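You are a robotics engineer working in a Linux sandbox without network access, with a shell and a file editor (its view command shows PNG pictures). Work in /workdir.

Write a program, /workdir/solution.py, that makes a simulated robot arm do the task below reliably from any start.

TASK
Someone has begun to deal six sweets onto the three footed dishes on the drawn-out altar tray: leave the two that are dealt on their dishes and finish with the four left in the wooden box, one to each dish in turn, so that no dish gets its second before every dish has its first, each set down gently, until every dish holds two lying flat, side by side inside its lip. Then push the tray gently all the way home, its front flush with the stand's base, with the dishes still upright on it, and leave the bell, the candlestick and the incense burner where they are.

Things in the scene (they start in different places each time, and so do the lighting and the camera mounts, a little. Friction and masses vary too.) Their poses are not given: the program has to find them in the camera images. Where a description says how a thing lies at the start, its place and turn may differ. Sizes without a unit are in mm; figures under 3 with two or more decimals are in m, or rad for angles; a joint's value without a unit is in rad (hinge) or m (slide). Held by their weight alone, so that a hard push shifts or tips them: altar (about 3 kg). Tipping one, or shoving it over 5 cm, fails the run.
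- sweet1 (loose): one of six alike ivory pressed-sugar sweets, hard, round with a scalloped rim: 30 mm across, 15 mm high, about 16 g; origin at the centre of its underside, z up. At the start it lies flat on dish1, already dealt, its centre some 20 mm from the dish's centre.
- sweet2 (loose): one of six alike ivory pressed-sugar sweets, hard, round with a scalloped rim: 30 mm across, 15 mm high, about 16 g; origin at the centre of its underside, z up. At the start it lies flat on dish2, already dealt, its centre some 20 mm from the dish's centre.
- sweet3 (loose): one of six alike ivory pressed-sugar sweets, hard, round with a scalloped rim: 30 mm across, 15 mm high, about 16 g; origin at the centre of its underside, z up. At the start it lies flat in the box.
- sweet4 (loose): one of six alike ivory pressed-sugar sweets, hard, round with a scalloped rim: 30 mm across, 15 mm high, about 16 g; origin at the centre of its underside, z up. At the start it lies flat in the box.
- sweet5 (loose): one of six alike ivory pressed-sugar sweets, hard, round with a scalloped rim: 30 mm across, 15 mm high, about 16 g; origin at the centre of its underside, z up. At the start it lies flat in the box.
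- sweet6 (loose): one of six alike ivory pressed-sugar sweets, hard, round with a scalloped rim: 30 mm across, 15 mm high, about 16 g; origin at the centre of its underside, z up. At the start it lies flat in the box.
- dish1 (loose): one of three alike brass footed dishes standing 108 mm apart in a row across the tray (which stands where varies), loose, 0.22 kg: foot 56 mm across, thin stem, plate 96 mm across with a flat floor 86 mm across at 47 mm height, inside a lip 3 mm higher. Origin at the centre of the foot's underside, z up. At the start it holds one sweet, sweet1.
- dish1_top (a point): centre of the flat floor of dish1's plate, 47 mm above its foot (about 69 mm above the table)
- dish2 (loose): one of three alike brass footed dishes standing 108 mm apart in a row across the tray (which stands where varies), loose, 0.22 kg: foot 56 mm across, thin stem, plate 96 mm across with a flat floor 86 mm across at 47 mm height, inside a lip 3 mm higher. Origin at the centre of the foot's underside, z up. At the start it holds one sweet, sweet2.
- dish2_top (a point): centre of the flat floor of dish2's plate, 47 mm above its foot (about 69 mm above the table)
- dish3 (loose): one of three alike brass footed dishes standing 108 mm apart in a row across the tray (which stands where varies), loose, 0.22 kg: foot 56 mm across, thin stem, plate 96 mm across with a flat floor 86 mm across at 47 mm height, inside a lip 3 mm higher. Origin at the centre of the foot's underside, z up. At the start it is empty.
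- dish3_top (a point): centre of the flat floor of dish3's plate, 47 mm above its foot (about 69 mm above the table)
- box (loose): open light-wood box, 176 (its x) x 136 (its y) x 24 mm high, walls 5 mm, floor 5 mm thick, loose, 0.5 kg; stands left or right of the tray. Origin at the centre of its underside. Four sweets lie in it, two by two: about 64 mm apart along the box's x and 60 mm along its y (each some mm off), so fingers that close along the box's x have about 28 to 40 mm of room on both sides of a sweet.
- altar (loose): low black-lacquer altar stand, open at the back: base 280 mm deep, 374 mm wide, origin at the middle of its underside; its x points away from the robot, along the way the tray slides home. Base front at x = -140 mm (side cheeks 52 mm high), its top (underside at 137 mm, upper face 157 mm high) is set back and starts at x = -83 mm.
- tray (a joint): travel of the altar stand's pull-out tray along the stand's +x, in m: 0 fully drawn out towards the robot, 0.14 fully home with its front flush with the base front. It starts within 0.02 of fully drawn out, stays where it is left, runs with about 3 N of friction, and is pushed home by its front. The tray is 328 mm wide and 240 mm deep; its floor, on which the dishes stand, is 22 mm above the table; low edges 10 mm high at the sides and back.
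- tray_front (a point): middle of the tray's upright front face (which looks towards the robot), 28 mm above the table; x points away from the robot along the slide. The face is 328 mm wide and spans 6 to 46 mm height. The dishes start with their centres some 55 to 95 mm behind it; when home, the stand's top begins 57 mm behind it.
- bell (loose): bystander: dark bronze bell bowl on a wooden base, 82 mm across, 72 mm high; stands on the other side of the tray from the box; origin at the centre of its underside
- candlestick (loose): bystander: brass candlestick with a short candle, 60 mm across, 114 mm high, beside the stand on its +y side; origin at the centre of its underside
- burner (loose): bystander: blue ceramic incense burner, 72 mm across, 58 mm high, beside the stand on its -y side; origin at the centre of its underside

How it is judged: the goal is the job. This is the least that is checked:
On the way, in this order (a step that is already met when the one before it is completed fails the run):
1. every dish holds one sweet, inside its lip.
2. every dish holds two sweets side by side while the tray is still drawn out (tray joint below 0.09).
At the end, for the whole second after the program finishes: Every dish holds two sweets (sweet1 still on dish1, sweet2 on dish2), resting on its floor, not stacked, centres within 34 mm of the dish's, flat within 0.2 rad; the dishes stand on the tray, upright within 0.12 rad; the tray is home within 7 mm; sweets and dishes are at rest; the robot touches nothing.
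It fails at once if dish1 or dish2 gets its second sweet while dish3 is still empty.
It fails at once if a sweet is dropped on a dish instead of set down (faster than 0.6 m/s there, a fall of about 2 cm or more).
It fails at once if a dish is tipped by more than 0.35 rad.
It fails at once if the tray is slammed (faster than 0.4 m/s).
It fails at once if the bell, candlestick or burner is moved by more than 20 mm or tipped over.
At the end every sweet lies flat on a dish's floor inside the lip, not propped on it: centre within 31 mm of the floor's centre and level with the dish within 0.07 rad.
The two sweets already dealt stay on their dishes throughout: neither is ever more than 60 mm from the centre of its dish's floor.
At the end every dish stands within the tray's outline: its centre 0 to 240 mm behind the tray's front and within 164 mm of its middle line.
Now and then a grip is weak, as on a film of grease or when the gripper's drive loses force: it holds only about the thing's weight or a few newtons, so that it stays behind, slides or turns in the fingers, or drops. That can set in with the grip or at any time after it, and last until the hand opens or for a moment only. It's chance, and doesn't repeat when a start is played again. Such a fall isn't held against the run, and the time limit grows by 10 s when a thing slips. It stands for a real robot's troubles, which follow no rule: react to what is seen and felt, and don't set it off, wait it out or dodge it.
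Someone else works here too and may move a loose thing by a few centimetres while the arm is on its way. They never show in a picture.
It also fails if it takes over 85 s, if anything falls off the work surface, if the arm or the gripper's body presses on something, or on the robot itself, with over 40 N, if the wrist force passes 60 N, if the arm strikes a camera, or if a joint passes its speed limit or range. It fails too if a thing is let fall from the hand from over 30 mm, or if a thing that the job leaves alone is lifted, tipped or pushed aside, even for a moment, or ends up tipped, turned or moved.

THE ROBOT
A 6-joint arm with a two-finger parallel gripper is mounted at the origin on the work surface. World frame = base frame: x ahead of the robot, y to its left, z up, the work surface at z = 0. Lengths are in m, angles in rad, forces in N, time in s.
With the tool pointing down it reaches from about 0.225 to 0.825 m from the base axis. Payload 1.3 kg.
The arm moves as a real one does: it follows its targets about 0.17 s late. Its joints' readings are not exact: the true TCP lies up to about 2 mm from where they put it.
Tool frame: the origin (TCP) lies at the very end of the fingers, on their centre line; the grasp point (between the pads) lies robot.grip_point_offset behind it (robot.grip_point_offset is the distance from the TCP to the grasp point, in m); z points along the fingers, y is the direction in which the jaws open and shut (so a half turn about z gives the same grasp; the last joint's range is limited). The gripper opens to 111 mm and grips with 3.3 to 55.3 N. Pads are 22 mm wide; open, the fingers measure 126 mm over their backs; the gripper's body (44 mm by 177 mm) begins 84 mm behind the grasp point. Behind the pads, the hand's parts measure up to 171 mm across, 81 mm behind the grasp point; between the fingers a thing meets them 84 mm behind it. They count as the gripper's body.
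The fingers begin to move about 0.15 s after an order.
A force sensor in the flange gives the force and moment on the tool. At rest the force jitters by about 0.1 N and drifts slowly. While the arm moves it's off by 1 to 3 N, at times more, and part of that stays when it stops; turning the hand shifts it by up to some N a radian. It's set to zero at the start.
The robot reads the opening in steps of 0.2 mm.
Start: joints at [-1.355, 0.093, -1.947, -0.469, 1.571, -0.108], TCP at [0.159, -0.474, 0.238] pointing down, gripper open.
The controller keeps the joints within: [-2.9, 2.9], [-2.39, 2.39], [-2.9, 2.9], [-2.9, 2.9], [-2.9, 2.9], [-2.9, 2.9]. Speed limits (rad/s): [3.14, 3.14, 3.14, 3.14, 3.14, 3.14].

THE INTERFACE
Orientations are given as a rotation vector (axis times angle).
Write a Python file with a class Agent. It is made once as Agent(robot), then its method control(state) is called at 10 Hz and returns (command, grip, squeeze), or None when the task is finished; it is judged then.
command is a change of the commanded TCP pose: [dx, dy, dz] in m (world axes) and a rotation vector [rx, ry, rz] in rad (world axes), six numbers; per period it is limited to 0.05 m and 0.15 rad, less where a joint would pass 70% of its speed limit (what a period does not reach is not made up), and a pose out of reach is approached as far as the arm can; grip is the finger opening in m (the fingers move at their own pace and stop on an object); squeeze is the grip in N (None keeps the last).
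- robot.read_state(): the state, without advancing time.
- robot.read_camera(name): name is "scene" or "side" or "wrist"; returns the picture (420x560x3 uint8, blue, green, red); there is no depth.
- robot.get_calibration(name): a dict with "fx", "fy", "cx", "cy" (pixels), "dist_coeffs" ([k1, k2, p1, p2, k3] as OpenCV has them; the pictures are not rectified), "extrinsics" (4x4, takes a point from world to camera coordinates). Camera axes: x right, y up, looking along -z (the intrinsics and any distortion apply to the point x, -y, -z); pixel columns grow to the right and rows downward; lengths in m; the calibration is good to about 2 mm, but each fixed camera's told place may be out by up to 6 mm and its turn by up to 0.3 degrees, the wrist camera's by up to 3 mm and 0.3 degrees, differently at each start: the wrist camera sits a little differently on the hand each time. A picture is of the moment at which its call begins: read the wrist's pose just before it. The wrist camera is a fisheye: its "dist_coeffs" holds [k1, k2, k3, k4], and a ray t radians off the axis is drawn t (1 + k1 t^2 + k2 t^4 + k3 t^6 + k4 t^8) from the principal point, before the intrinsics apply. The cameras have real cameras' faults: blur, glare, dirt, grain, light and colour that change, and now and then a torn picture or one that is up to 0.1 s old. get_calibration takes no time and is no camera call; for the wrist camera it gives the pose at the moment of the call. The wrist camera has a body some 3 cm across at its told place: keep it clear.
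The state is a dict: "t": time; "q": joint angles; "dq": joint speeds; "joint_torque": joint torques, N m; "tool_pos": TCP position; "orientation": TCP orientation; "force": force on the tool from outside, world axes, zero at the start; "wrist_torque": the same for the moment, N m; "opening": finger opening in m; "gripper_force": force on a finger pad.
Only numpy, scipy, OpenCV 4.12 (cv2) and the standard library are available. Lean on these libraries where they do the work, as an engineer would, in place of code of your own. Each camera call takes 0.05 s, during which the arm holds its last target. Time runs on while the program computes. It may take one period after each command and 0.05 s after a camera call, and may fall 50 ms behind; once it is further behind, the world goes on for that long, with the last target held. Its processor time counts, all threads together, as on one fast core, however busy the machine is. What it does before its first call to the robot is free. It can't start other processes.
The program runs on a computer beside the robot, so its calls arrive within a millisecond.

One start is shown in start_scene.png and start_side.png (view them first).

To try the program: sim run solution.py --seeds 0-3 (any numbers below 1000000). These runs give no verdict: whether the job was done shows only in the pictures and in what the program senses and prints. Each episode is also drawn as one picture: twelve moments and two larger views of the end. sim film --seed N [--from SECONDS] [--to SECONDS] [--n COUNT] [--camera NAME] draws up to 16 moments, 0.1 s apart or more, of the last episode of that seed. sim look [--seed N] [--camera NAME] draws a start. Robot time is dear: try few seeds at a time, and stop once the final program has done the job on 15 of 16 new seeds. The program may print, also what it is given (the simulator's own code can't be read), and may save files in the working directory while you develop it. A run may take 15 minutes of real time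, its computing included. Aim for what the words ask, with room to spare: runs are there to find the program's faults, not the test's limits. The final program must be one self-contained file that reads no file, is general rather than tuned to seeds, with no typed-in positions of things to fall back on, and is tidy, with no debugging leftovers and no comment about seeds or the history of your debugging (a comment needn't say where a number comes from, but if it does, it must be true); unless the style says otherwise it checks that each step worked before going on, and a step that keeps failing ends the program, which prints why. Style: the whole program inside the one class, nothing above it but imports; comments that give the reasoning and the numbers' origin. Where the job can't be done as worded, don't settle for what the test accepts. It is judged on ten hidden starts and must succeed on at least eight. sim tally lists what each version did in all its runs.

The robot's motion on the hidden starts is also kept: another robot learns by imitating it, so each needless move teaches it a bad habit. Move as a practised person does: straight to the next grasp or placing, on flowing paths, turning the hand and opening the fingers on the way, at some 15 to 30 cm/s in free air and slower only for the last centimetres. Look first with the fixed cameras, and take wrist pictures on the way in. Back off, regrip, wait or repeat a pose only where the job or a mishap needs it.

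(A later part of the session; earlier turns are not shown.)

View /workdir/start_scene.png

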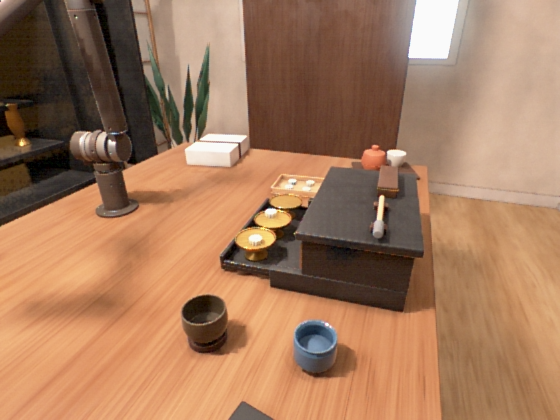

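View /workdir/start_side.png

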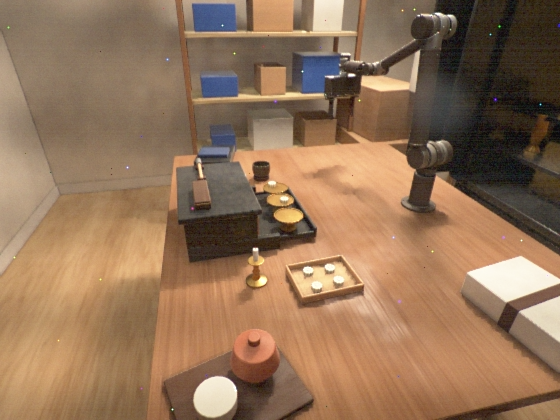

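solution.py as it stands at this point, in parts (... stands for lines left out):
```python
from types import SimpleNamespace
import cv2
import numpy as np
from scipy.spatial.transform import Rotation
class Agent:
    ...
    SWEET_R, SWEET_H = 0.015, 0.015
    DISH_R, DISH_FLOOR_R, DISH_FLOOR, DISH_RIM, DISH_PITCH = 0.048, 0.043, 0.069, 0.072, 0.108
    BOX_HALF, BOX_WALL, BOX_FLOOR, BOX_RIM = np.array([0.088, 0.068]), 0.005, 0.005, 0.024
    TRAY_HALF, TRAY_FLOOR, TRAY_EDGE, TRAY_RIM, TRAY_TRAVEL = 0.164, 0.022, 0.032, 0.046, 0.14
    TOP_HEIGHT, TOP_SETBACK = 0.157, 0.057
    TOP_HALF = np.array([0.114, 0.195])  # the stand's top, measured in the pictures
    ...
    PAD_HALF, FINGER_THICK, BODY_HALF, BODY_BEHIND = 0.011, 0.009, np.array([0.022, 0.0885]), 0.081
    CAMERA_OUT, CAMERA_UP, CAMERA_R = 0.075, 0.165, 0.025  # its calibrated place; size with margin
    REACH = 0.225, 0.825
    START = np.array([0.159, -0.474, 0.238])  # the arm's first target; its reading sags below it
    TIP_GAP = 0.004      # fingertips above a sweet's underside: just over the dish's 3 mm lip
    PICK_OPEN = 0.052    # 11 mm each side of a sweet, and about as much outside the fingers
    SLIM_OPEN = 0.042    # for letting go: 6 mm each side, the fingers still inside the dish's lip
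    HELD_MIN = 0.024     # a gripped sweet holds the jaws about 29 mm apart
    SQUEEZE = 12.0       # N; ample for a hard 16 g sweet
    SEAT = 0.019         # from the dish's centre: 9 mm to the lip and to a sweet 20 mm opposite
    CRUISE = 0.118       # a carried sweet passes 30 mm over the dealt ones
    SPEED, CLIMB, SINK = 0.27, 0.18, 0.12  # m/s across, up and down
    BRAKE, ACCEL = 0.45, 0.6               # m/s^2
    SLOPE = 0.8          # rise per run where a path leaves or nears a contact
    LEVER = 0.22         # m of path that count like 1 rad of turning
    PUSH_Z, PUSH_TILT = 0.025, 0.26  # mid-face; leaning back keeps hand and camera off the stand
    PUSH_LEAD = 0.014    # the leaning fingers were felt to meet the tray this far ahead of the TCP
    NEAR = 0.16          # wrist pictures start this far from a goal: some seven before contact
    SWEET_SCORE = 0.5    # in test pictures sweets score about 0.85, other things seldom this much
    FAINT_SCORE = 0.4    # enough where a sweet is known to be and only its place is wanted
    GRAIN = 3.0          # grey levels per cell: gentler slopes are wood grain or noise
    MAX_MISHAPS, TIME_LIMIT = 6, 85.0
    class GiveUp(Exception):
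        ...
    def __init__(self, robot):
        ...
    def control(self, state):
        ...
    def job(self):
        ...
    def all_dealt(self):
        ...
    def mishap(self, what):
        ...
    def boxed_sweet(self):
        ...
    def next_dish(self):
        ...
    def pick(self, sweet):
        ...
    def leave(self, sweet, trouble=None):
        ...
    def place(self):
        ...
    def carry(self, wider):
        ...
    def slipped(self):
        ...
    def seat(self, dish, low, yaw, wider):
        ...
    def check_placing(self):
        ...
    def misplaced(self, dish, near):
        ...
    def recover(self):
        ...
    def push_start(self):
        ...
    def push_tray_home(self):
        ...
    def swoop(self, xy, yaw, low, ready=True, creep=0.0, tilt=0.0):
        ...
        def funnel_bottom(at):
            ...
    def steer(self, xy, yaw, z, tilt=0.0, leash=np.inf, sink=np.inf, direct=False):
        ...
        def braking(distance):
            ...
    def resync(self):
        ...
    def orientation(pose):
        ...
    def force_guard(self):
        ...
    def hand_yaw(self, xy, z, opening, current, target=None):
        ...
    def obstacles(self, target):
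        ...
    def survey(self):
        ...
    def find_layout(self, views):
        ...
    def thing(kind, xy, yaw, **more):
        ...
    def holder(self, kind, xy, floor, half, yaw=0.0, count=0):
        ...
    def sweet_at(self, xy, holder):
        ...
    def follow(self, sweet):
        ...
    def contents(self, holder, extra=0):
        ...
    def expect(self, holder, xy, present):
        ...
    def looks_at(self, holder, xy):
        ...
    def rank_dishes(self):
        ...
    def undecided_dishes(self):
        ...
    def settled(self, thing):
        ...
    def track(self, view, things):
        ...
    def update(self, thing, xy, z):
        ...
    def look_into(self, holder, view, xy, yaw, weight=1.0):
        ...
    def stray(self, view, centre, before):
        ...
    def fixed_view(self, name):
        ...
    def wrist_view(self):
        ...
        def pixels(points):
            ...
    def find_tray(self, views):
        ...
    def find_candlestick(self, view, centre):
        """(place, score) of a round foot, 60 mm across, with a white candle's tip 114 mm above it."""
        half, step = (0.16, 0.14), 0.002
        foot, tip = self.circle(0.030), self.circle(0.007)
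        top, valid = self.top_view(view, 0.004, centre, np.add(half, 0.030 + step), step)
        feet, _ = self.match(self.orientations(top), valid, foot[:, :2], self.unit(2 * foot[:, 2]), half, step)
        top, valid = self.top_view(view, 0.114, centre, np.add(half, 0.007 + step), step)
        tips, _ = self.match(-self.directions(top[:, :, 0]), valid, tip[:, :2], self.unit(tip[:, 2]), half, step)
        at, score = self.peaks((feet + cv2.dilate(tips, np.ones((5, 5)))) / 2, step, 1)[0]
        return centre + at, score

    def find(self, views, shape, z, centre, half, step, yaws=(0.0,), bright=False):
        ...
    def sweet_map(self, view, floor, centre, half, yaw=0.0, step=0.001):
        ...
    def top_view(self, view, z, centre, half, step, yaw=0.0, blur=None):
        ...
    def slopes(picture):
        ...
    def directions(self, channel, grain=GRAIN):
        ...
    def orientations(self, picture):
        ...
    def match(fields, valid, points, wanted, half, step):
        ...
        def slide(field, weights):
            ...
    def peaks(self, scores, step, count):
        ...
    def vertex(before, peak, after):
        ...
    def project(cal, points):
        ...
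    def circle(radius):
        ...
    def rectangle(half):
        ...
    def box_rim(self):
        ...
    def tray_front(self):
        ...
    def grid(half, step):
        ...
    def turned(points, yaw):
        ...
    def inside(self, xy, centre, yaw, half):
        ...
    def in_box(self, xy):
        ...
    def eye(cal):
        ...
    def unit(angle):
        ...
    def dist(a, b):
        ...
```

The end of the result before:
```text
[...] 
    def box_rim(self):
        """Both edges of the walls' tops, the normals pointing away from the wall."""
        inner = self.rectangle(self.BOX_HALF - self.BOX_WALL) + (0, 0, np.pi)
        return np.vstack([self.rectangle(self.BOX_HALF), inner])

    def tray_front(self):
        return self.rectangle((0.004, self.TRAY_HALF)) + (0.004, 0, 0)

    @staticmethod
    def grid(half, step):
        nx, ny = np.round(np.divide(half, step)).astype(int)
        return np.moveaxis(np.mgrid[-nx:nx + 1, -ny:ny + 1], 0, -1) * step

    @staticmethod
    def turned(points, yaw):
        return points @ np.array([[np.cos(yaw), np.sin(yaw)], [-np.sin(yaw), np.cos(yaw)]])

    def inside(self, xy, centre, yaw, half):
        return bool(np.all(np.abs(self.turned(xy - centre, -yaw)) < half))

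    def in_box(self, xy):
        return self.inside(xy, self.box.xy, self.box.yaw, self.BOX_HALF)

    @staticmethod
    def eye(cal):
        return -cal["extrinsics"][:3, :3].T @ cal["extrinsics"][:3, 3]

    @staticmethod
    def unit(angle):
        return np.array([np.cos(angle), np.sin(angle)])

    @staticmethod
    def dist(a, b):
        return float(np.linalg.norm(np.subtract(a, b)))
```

```bash
cd /workdir; python3 - <<'E'
s=open('solution.py').read()
a="""        tips, _ = self.match(-self.directions(top[:, :, 0]), valid, tip[:, :2], self.unit(tip[:, 2]), half, step)
"""
b="""        tips, _ = self.match(-self.directions(top[:, :, 0]), valid, tip[:, :2], self.unit(tip[:, 2]),
                             half, step)
"""
assert a in s
open('solution.py','w').write(s.replace(a,b))
E
python3 -c "import solution"; md5sum solution.py; sim run solution.py --seeds 200-207
```

```text
b6f31c1b17659b515b7fa703a2520a79  solution.py
seed 200: ran (34.31 s, 0.31 s of it while the program computed)
  peaks (forces smoothed over 0.04 s; joint_speed as a share of its limit): {'wrist_N': 11.71, 'joint_speed': 0.34}
  printed:
    Done: two sweets on every dish and the tray is home.
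seed 201: ran (31.52 s, 0.32 s of it while the program computed)
  peaks (forces smoothed over 0.04 s; joint_speed as a share of its limit): {'wrist_N': 12.79, 'joint_speed': 0.35}
  printed:
    Done: two sweets on every dish and the tray is home.
seed 202: ran (35.85 s, 0.2 s of it while the program computed)
  peaks (forces smoothed over 0.04 s; joint_speed as a share of its limit): {'wrist_N': 10.05, 'joint_speed': 0.37}
  printed:
    Done: two sweets on every dish and the tray is home.
seed 203: ran (34.08 s, 0.28 s of it while the program computed)
  peaks (forces smoothed over 0.04 s; joint_speed as a share of its limit): {'wrist_N': 11.27, 'joint_speed': 0.35}
  printed:
    Done: two sweets on every dish and the tray is home.
seed 204: ran (35.51 s, 0.31 s of it while the program computed)
  peaks (forces smoothed over 0.04 s; joint_speed as a share of its limit): {'wrist_N': 13.84, 'joint_speed': 0.37}
  printed:
    Done: two sweets on every dish and the tray is home.
seed 205: ran (32.09 s, 0.29 s of it while the program computed)
  peaks (forces smoothed over 0.04 s; joint_speed as a share of its limit): {'wrist_N': 14.15, 'joint_speed': 0.36}
  printed:
    Done: two sweets on every dish and the tray is home.
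seed 206: ran (33.76 s, 0.31 s of it while the program computed)
  peaks (forces smoothed over 0.04 s; joint_speed as a share of its limit): {'wrist_N': 11.96, 'joint_speed': 0.32}
  printed:
    Done: two sweets on every dish and the tray is home.
seed 207: ran (33.6 s, 0.2 s of it while the program computed)
  peaks (forces smoothed over 0.04 s; joint_speed as a share of its limit): {'wrist_N': 10.09, 'joint_speed': 0.35}
  printed:
    Done: two sweets on every dish and the tray is home.
seed 200 drawn, picture: /workdir/pics/film_82_200.png
seed 201 drawn, picture: /workdir/pics/film_82_201.png
seed 202 drawn, picture: /workdir/pics/film_82_202.png
seed 203 drawn, picture: /workdir/pics/film_82_203.png
seed 204 drawn, picture: /workdir/pics/film_82_204.png
seed 205 drawn, picture: /workdir/pics/film_82_205.png
seed 206 drawn, picture: /workdir/pics/film_82_206.png
seed 207 drawn, picture: /workdir/pics/film_82_207.png
8 run
```

```bash
cd /workdir/dev; cat ends.py; python3 ends.py 200 207 ../data/e1.png
```

View /workdir/data/e1.png

```text
from lib import *
import glob,sys
o=[]
for s in range(int(sys.argv[1]),int(sys.argv[2])+1):
    im=cv2.imread(sorted(glob.glob(f'../pics/film_*_{s}.png'))[-1])
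    a=np.hstack([im[675:975,60:560],im[800:1100,720:1120]]); cv2.putText(a,str(s),(5,290),0,.8,(0,255,0),2); o.append(a)
cv2.imwrite(sys.argv[3],grid(o,2))
```

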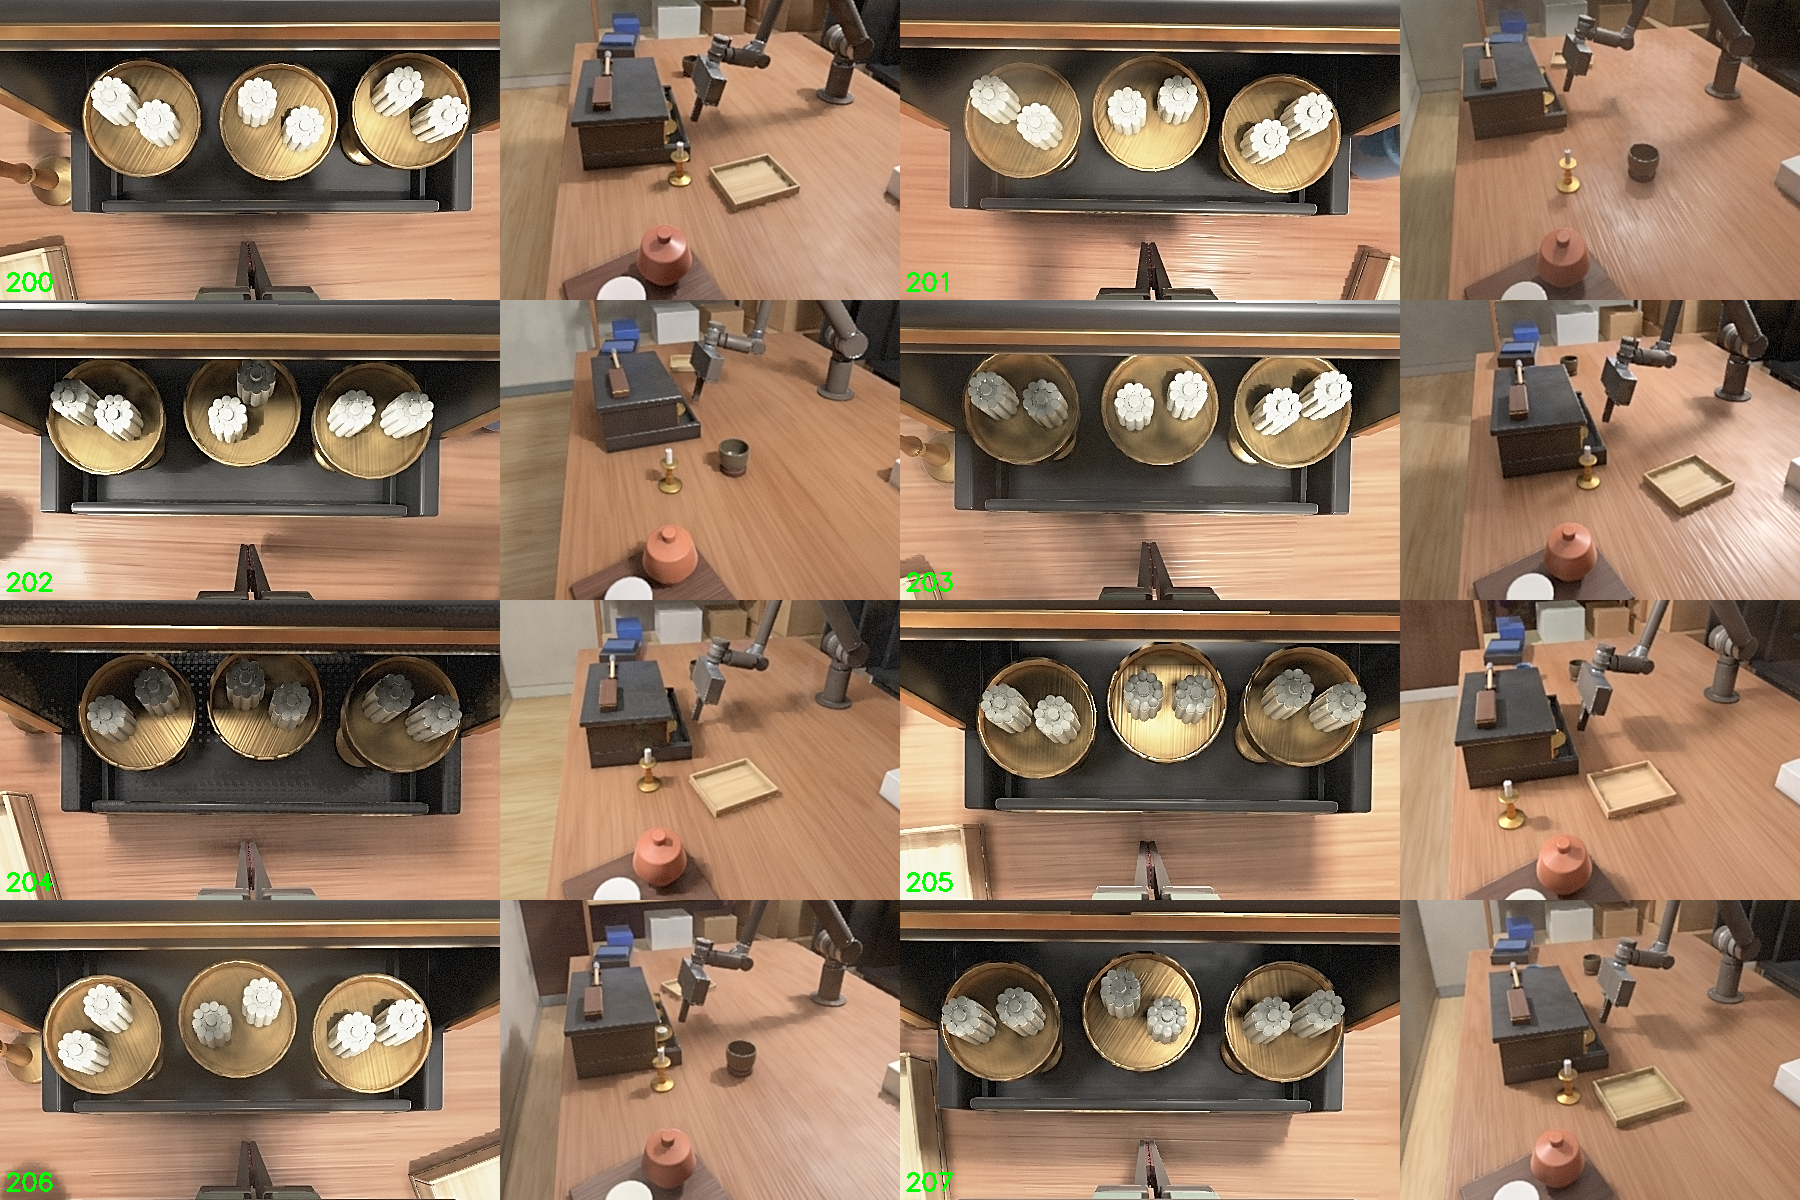

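```bash
cd /workdir; sim run solution.py --seeds 208-215; cd dev; python3 ends.py 208 215 ../data/e2.png
```

View /workdir/data/e2.png

```text
seed 208: ran (34.64 s, 0.34 s of it while the program computed)
  peaks (forces smoothed over 0.04 s; joint_speed as a share of its limit): {'wrist_N': 15.24, 'joint_speed': 0.31}
  printed:
    Done: two sweets on every dish and the tray is home.
seed 209: ran (32.62 s, 0.33 s of it while the program computed)
  peaks (forces smoothed over 0.04 s; joint_speed as a share of its limit): {'wrist_N': 13.97, 'joint_speed': 0.38}
  printed:
    Done: two sweets on every dish and the tray is home.
seed 210: ran (40.25 s, 0.25 s of it while the program computed)
  peaks (forces smoothed over 0.04 s; joint_speed as a share of its limit): {'wrist_N': 14.93, 'joint_speed': 0.37}
  printed:
    5.5 s: the sweet slipped out of the fingers
    7.7 s: the sweet slipped out of the fingers
    Done: two sweets on every dish and the tray is home.
seed 211: ran (32.32 s, 0.37 s of it while the program computed)
  peaks (forces smoothed over 0.04 s; joint_speed as a share of its limit): {'wrist_N': 12.53, 'joint_speed': 0.36}
  printed:
    Done: two sweets on every dish and the tray is home.
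seed 212: ran (31.91 s, 0.26 s of it while the program computed)
  peaks (forces smoothed over 0.04 s; joint_speed as a share of its limit): {'wrist_N': 16.49, 'joint_speed': 0.37}
  printed:
    Done: two sweets on every dish and the tray is home.
seed 213: ran (33.17 s, 0.32 s of it while the program computed)
  peaks (forces smoothed over 0.04 s; joint_speed as a share of its limit): {'wrist_N': 13.05, 'joint_speed': 0.37}
  printed:
    Done: two sweets on every dish and the tray is home.
seed 214: ran (32.05 s, 0.2 s of it while the program computed)
  peaks (forces smoothed over 0.04 s; joint_speed as a share of its limit): {'wrist_N': 13.04, 'joint_speed': 0.37}
  printed:
    Done: two sweets on every dish and the tray is home.
seed 215: ran (38.49 s, 0.34 s of it while the program computed)
  peaks (forces smoothed over 0.04 s; joint_speed as a share of its limit): {'wrist_N': 16.42, 'joint_speed': 0.37}
  printed:
    Done: two sweets on every dish and the tray is home.
seed 208 drawn, picture: /workdir/pics/film_90_208.png
seed 209 drawn, picture: /workdir/pics/film_90_209.png
seed 210 drawn, picture: /workdir/pics/film_90_210.png
seed 211 drawn, picture: /workdir/pics/film_90_211.png
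seed 212 drawn, picture: /workdir/pics/film_90_212.png
seed 213 drawn, picture: /workdir/pics/film_90_213.png
seed 214 drawn, picture: /workdir/pics/film_90_214.png
seed 215 drawn, picture: /workdir/pics/film_90_215.png
8 run
```

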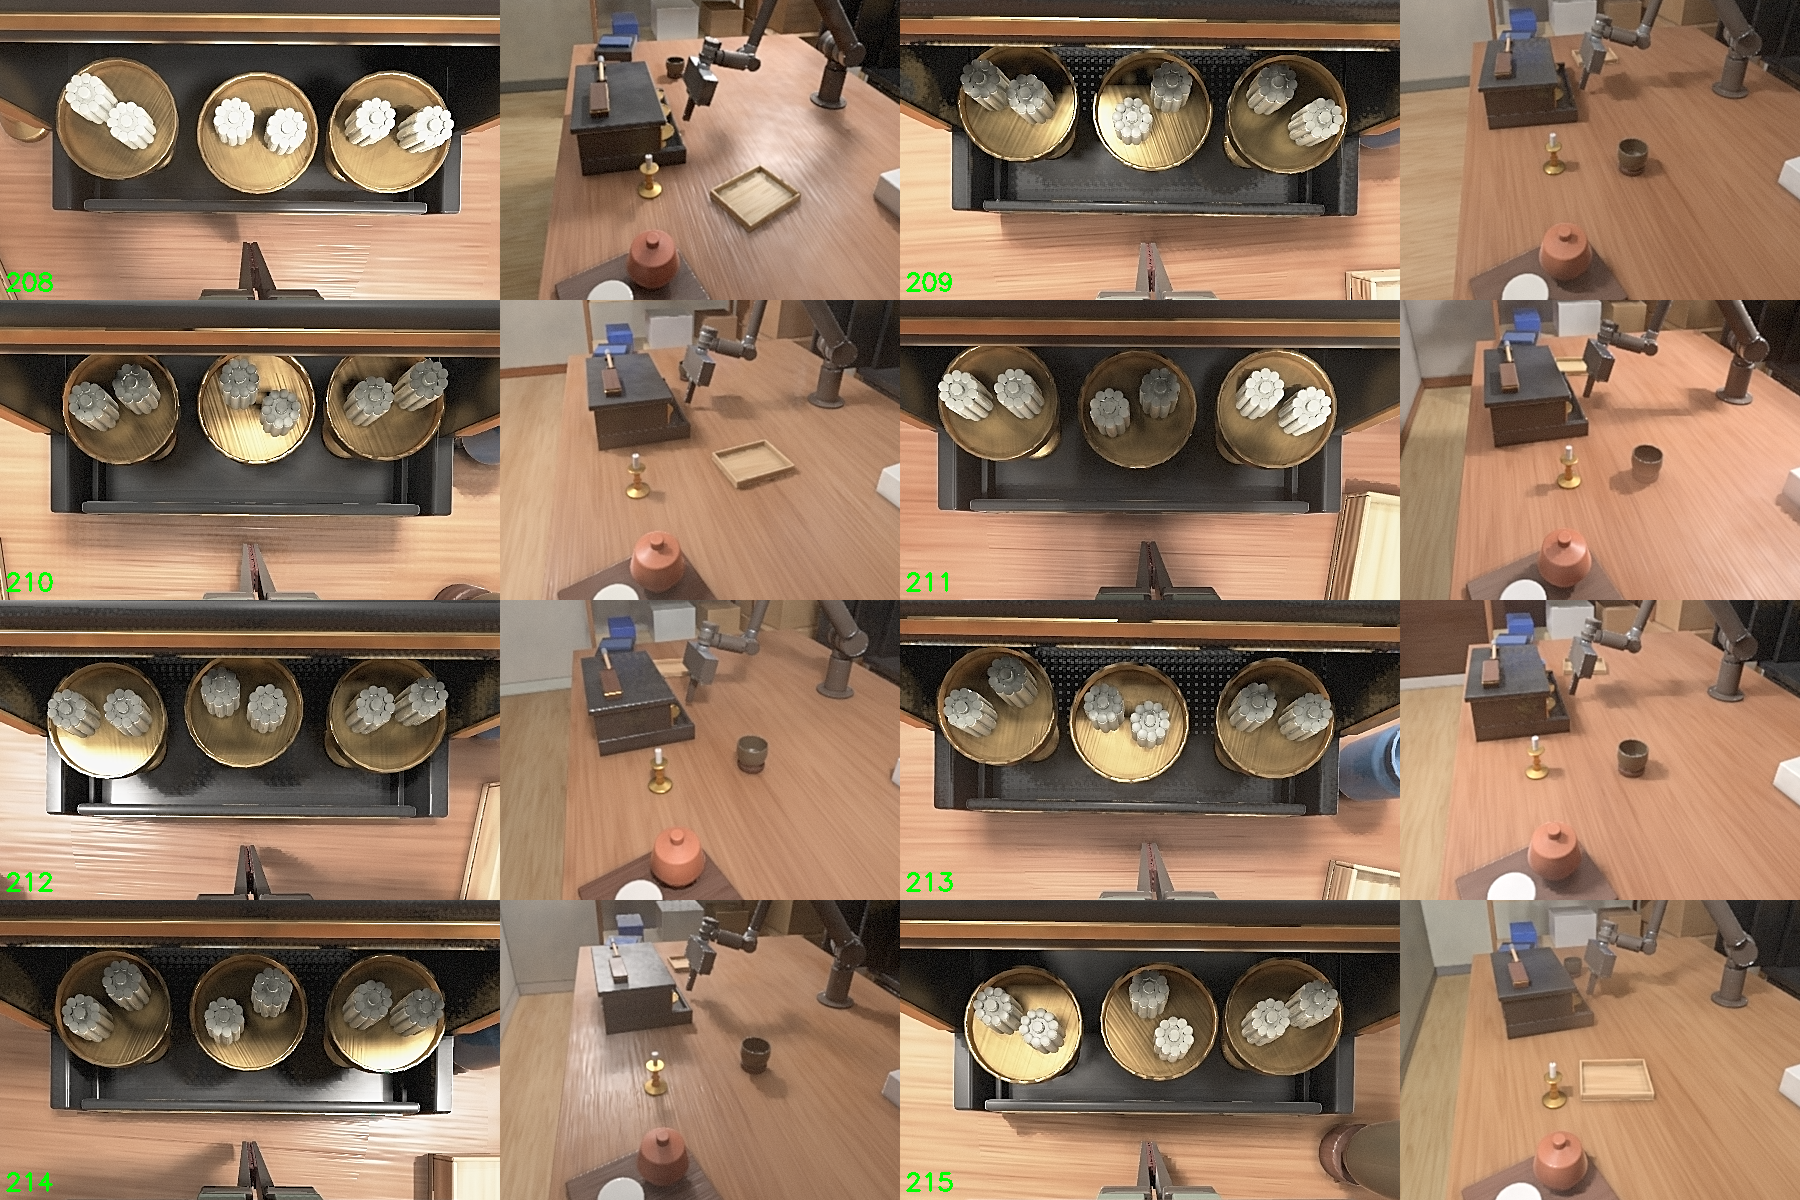

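View /workdir/pics/film_90_215.png

```bash
cd /workdir; sim film --seed 210 --from 4 --to 11.5 --n 16 --camera wrist; sim tally | tail -25; md5sum solution.py
```

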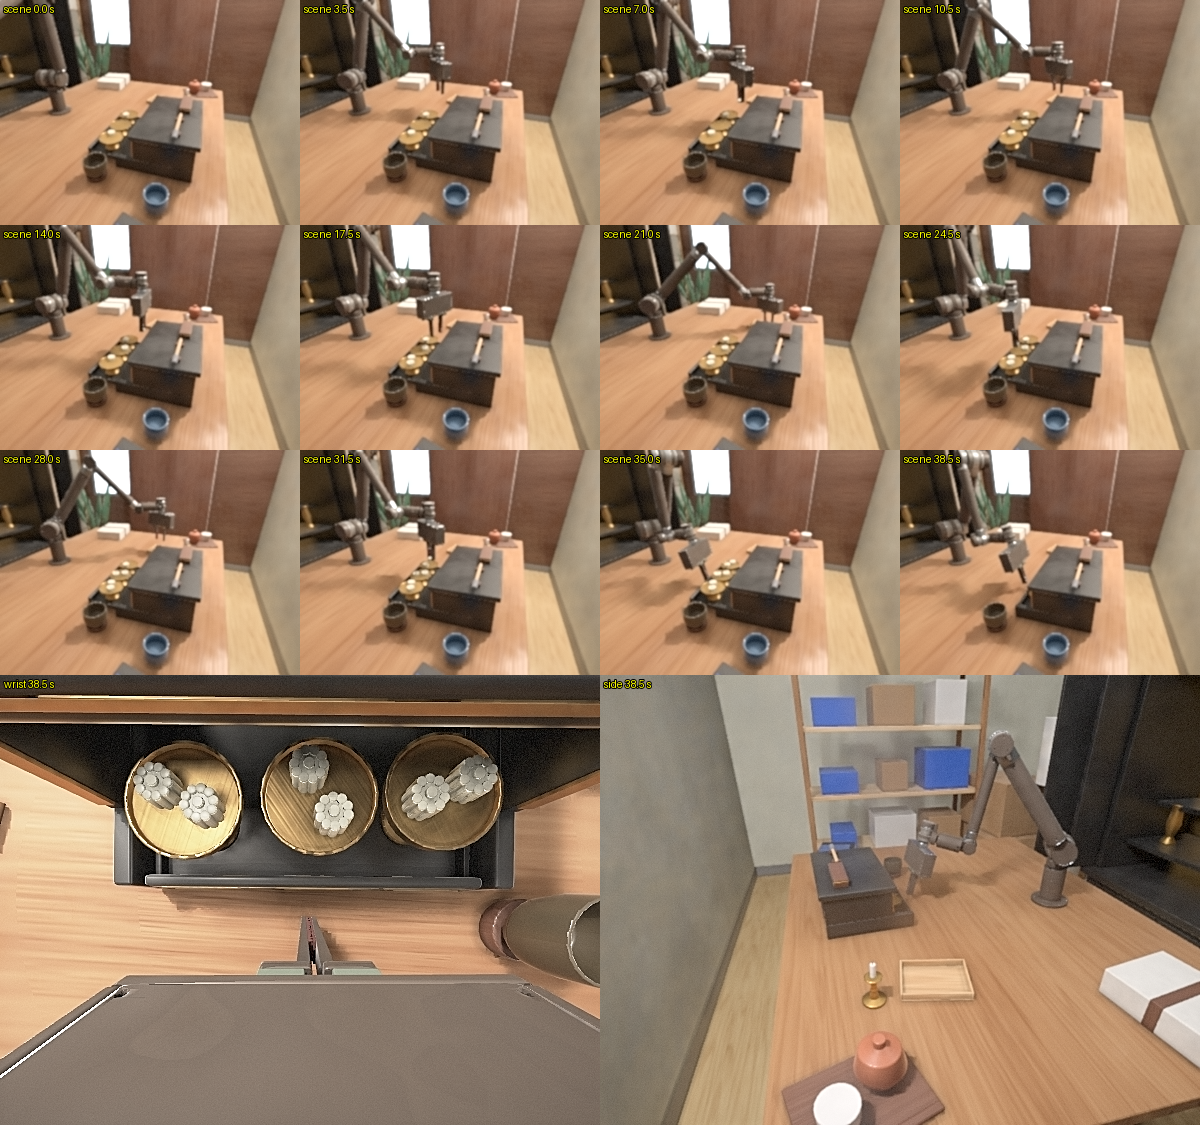

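```text
picture: /workdir/pics/part_3_210.png
versions 1-7: 34 runs
version 8, dev/logged.py: 4 runs, on seeds 0,3-4,9; peak wrist force 16 N, highest fall 0 mm, largest shift of a thing to be left alone 0 mm
version 9, dev/logged.py: 2 runs, on seeds 6-7; peak wrist force 2 N, highest fall 0 mm, largest shift of a thing to be left alone 0 mm
version 10, dev/logged.py: 2 runs, on seeds 6-7; peak wrist force 15 N, highest fall 61 mm, largest shift of a thing to be left alone 0 mm
version 11, dev/logged.py: 8 runs, on seeds 12-19; peak wrist force 16 N, highest fall 0 mm, largest shift of a thing to be left alone 0 mm
version 12, dev/logged.py: 2 runs, on seeds 14,16; peak wrist force 17 N, highest fall 0 mm, largest shift of a thing to be left alone 0 mm
version 13, dev/logged.py: 1 runs, on seeds 0; peak wrist force 13 N, highest fall 0 mm, largest shift of a thing to be left alone 6 mm
version 14, dev/logged.py: 1 runs, on seeds 5; peak wrist force 17 N, highest fall 0 mm, largest shift of a thing to be left alone 0 mm
version 15, dev/logged.py: 1 runs, on seeds 0; peak wrist force 12 N, highest fall 0 mm, largest shift of a thing to be left alone 0 mm
version 16, solution.py: 16 runs, on seeds 100-115; peak wrist force 18 N, highest fall 0 mm, largest shift of a thing to be left alone 0 mm
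version 17, dev/logged.py: 1 runs, on seeds 115; peak wrist force 2 N, highest fall 0 mm, largest shift of a thing to be left alone 0 mm
version 18, dev/logged.py: 2 runs, on seeds 112,115; peak wrist force 17 N, highest fall 0 mm, largest shift of a thing to be left alone 0 mm
version 19, solution.py as it stands: 16 runs, on seeds 200-215; peak wrist force 16 N, highest fall 0 mm, largest shift of a thing to be left alone 0 mm
b6f31c1b17659b515b7fa703a2520a79  solution.py
```

View /workdir/pics/part_3_210.png

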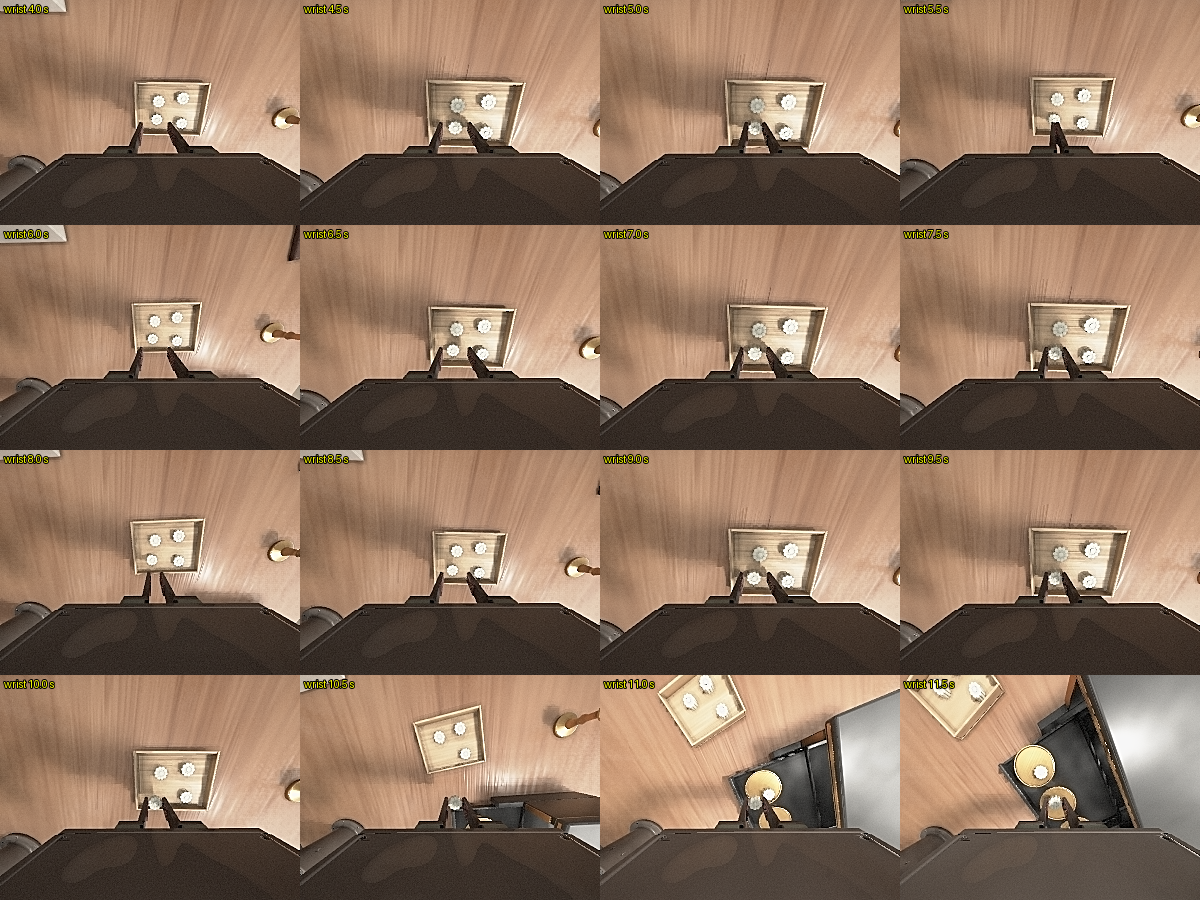

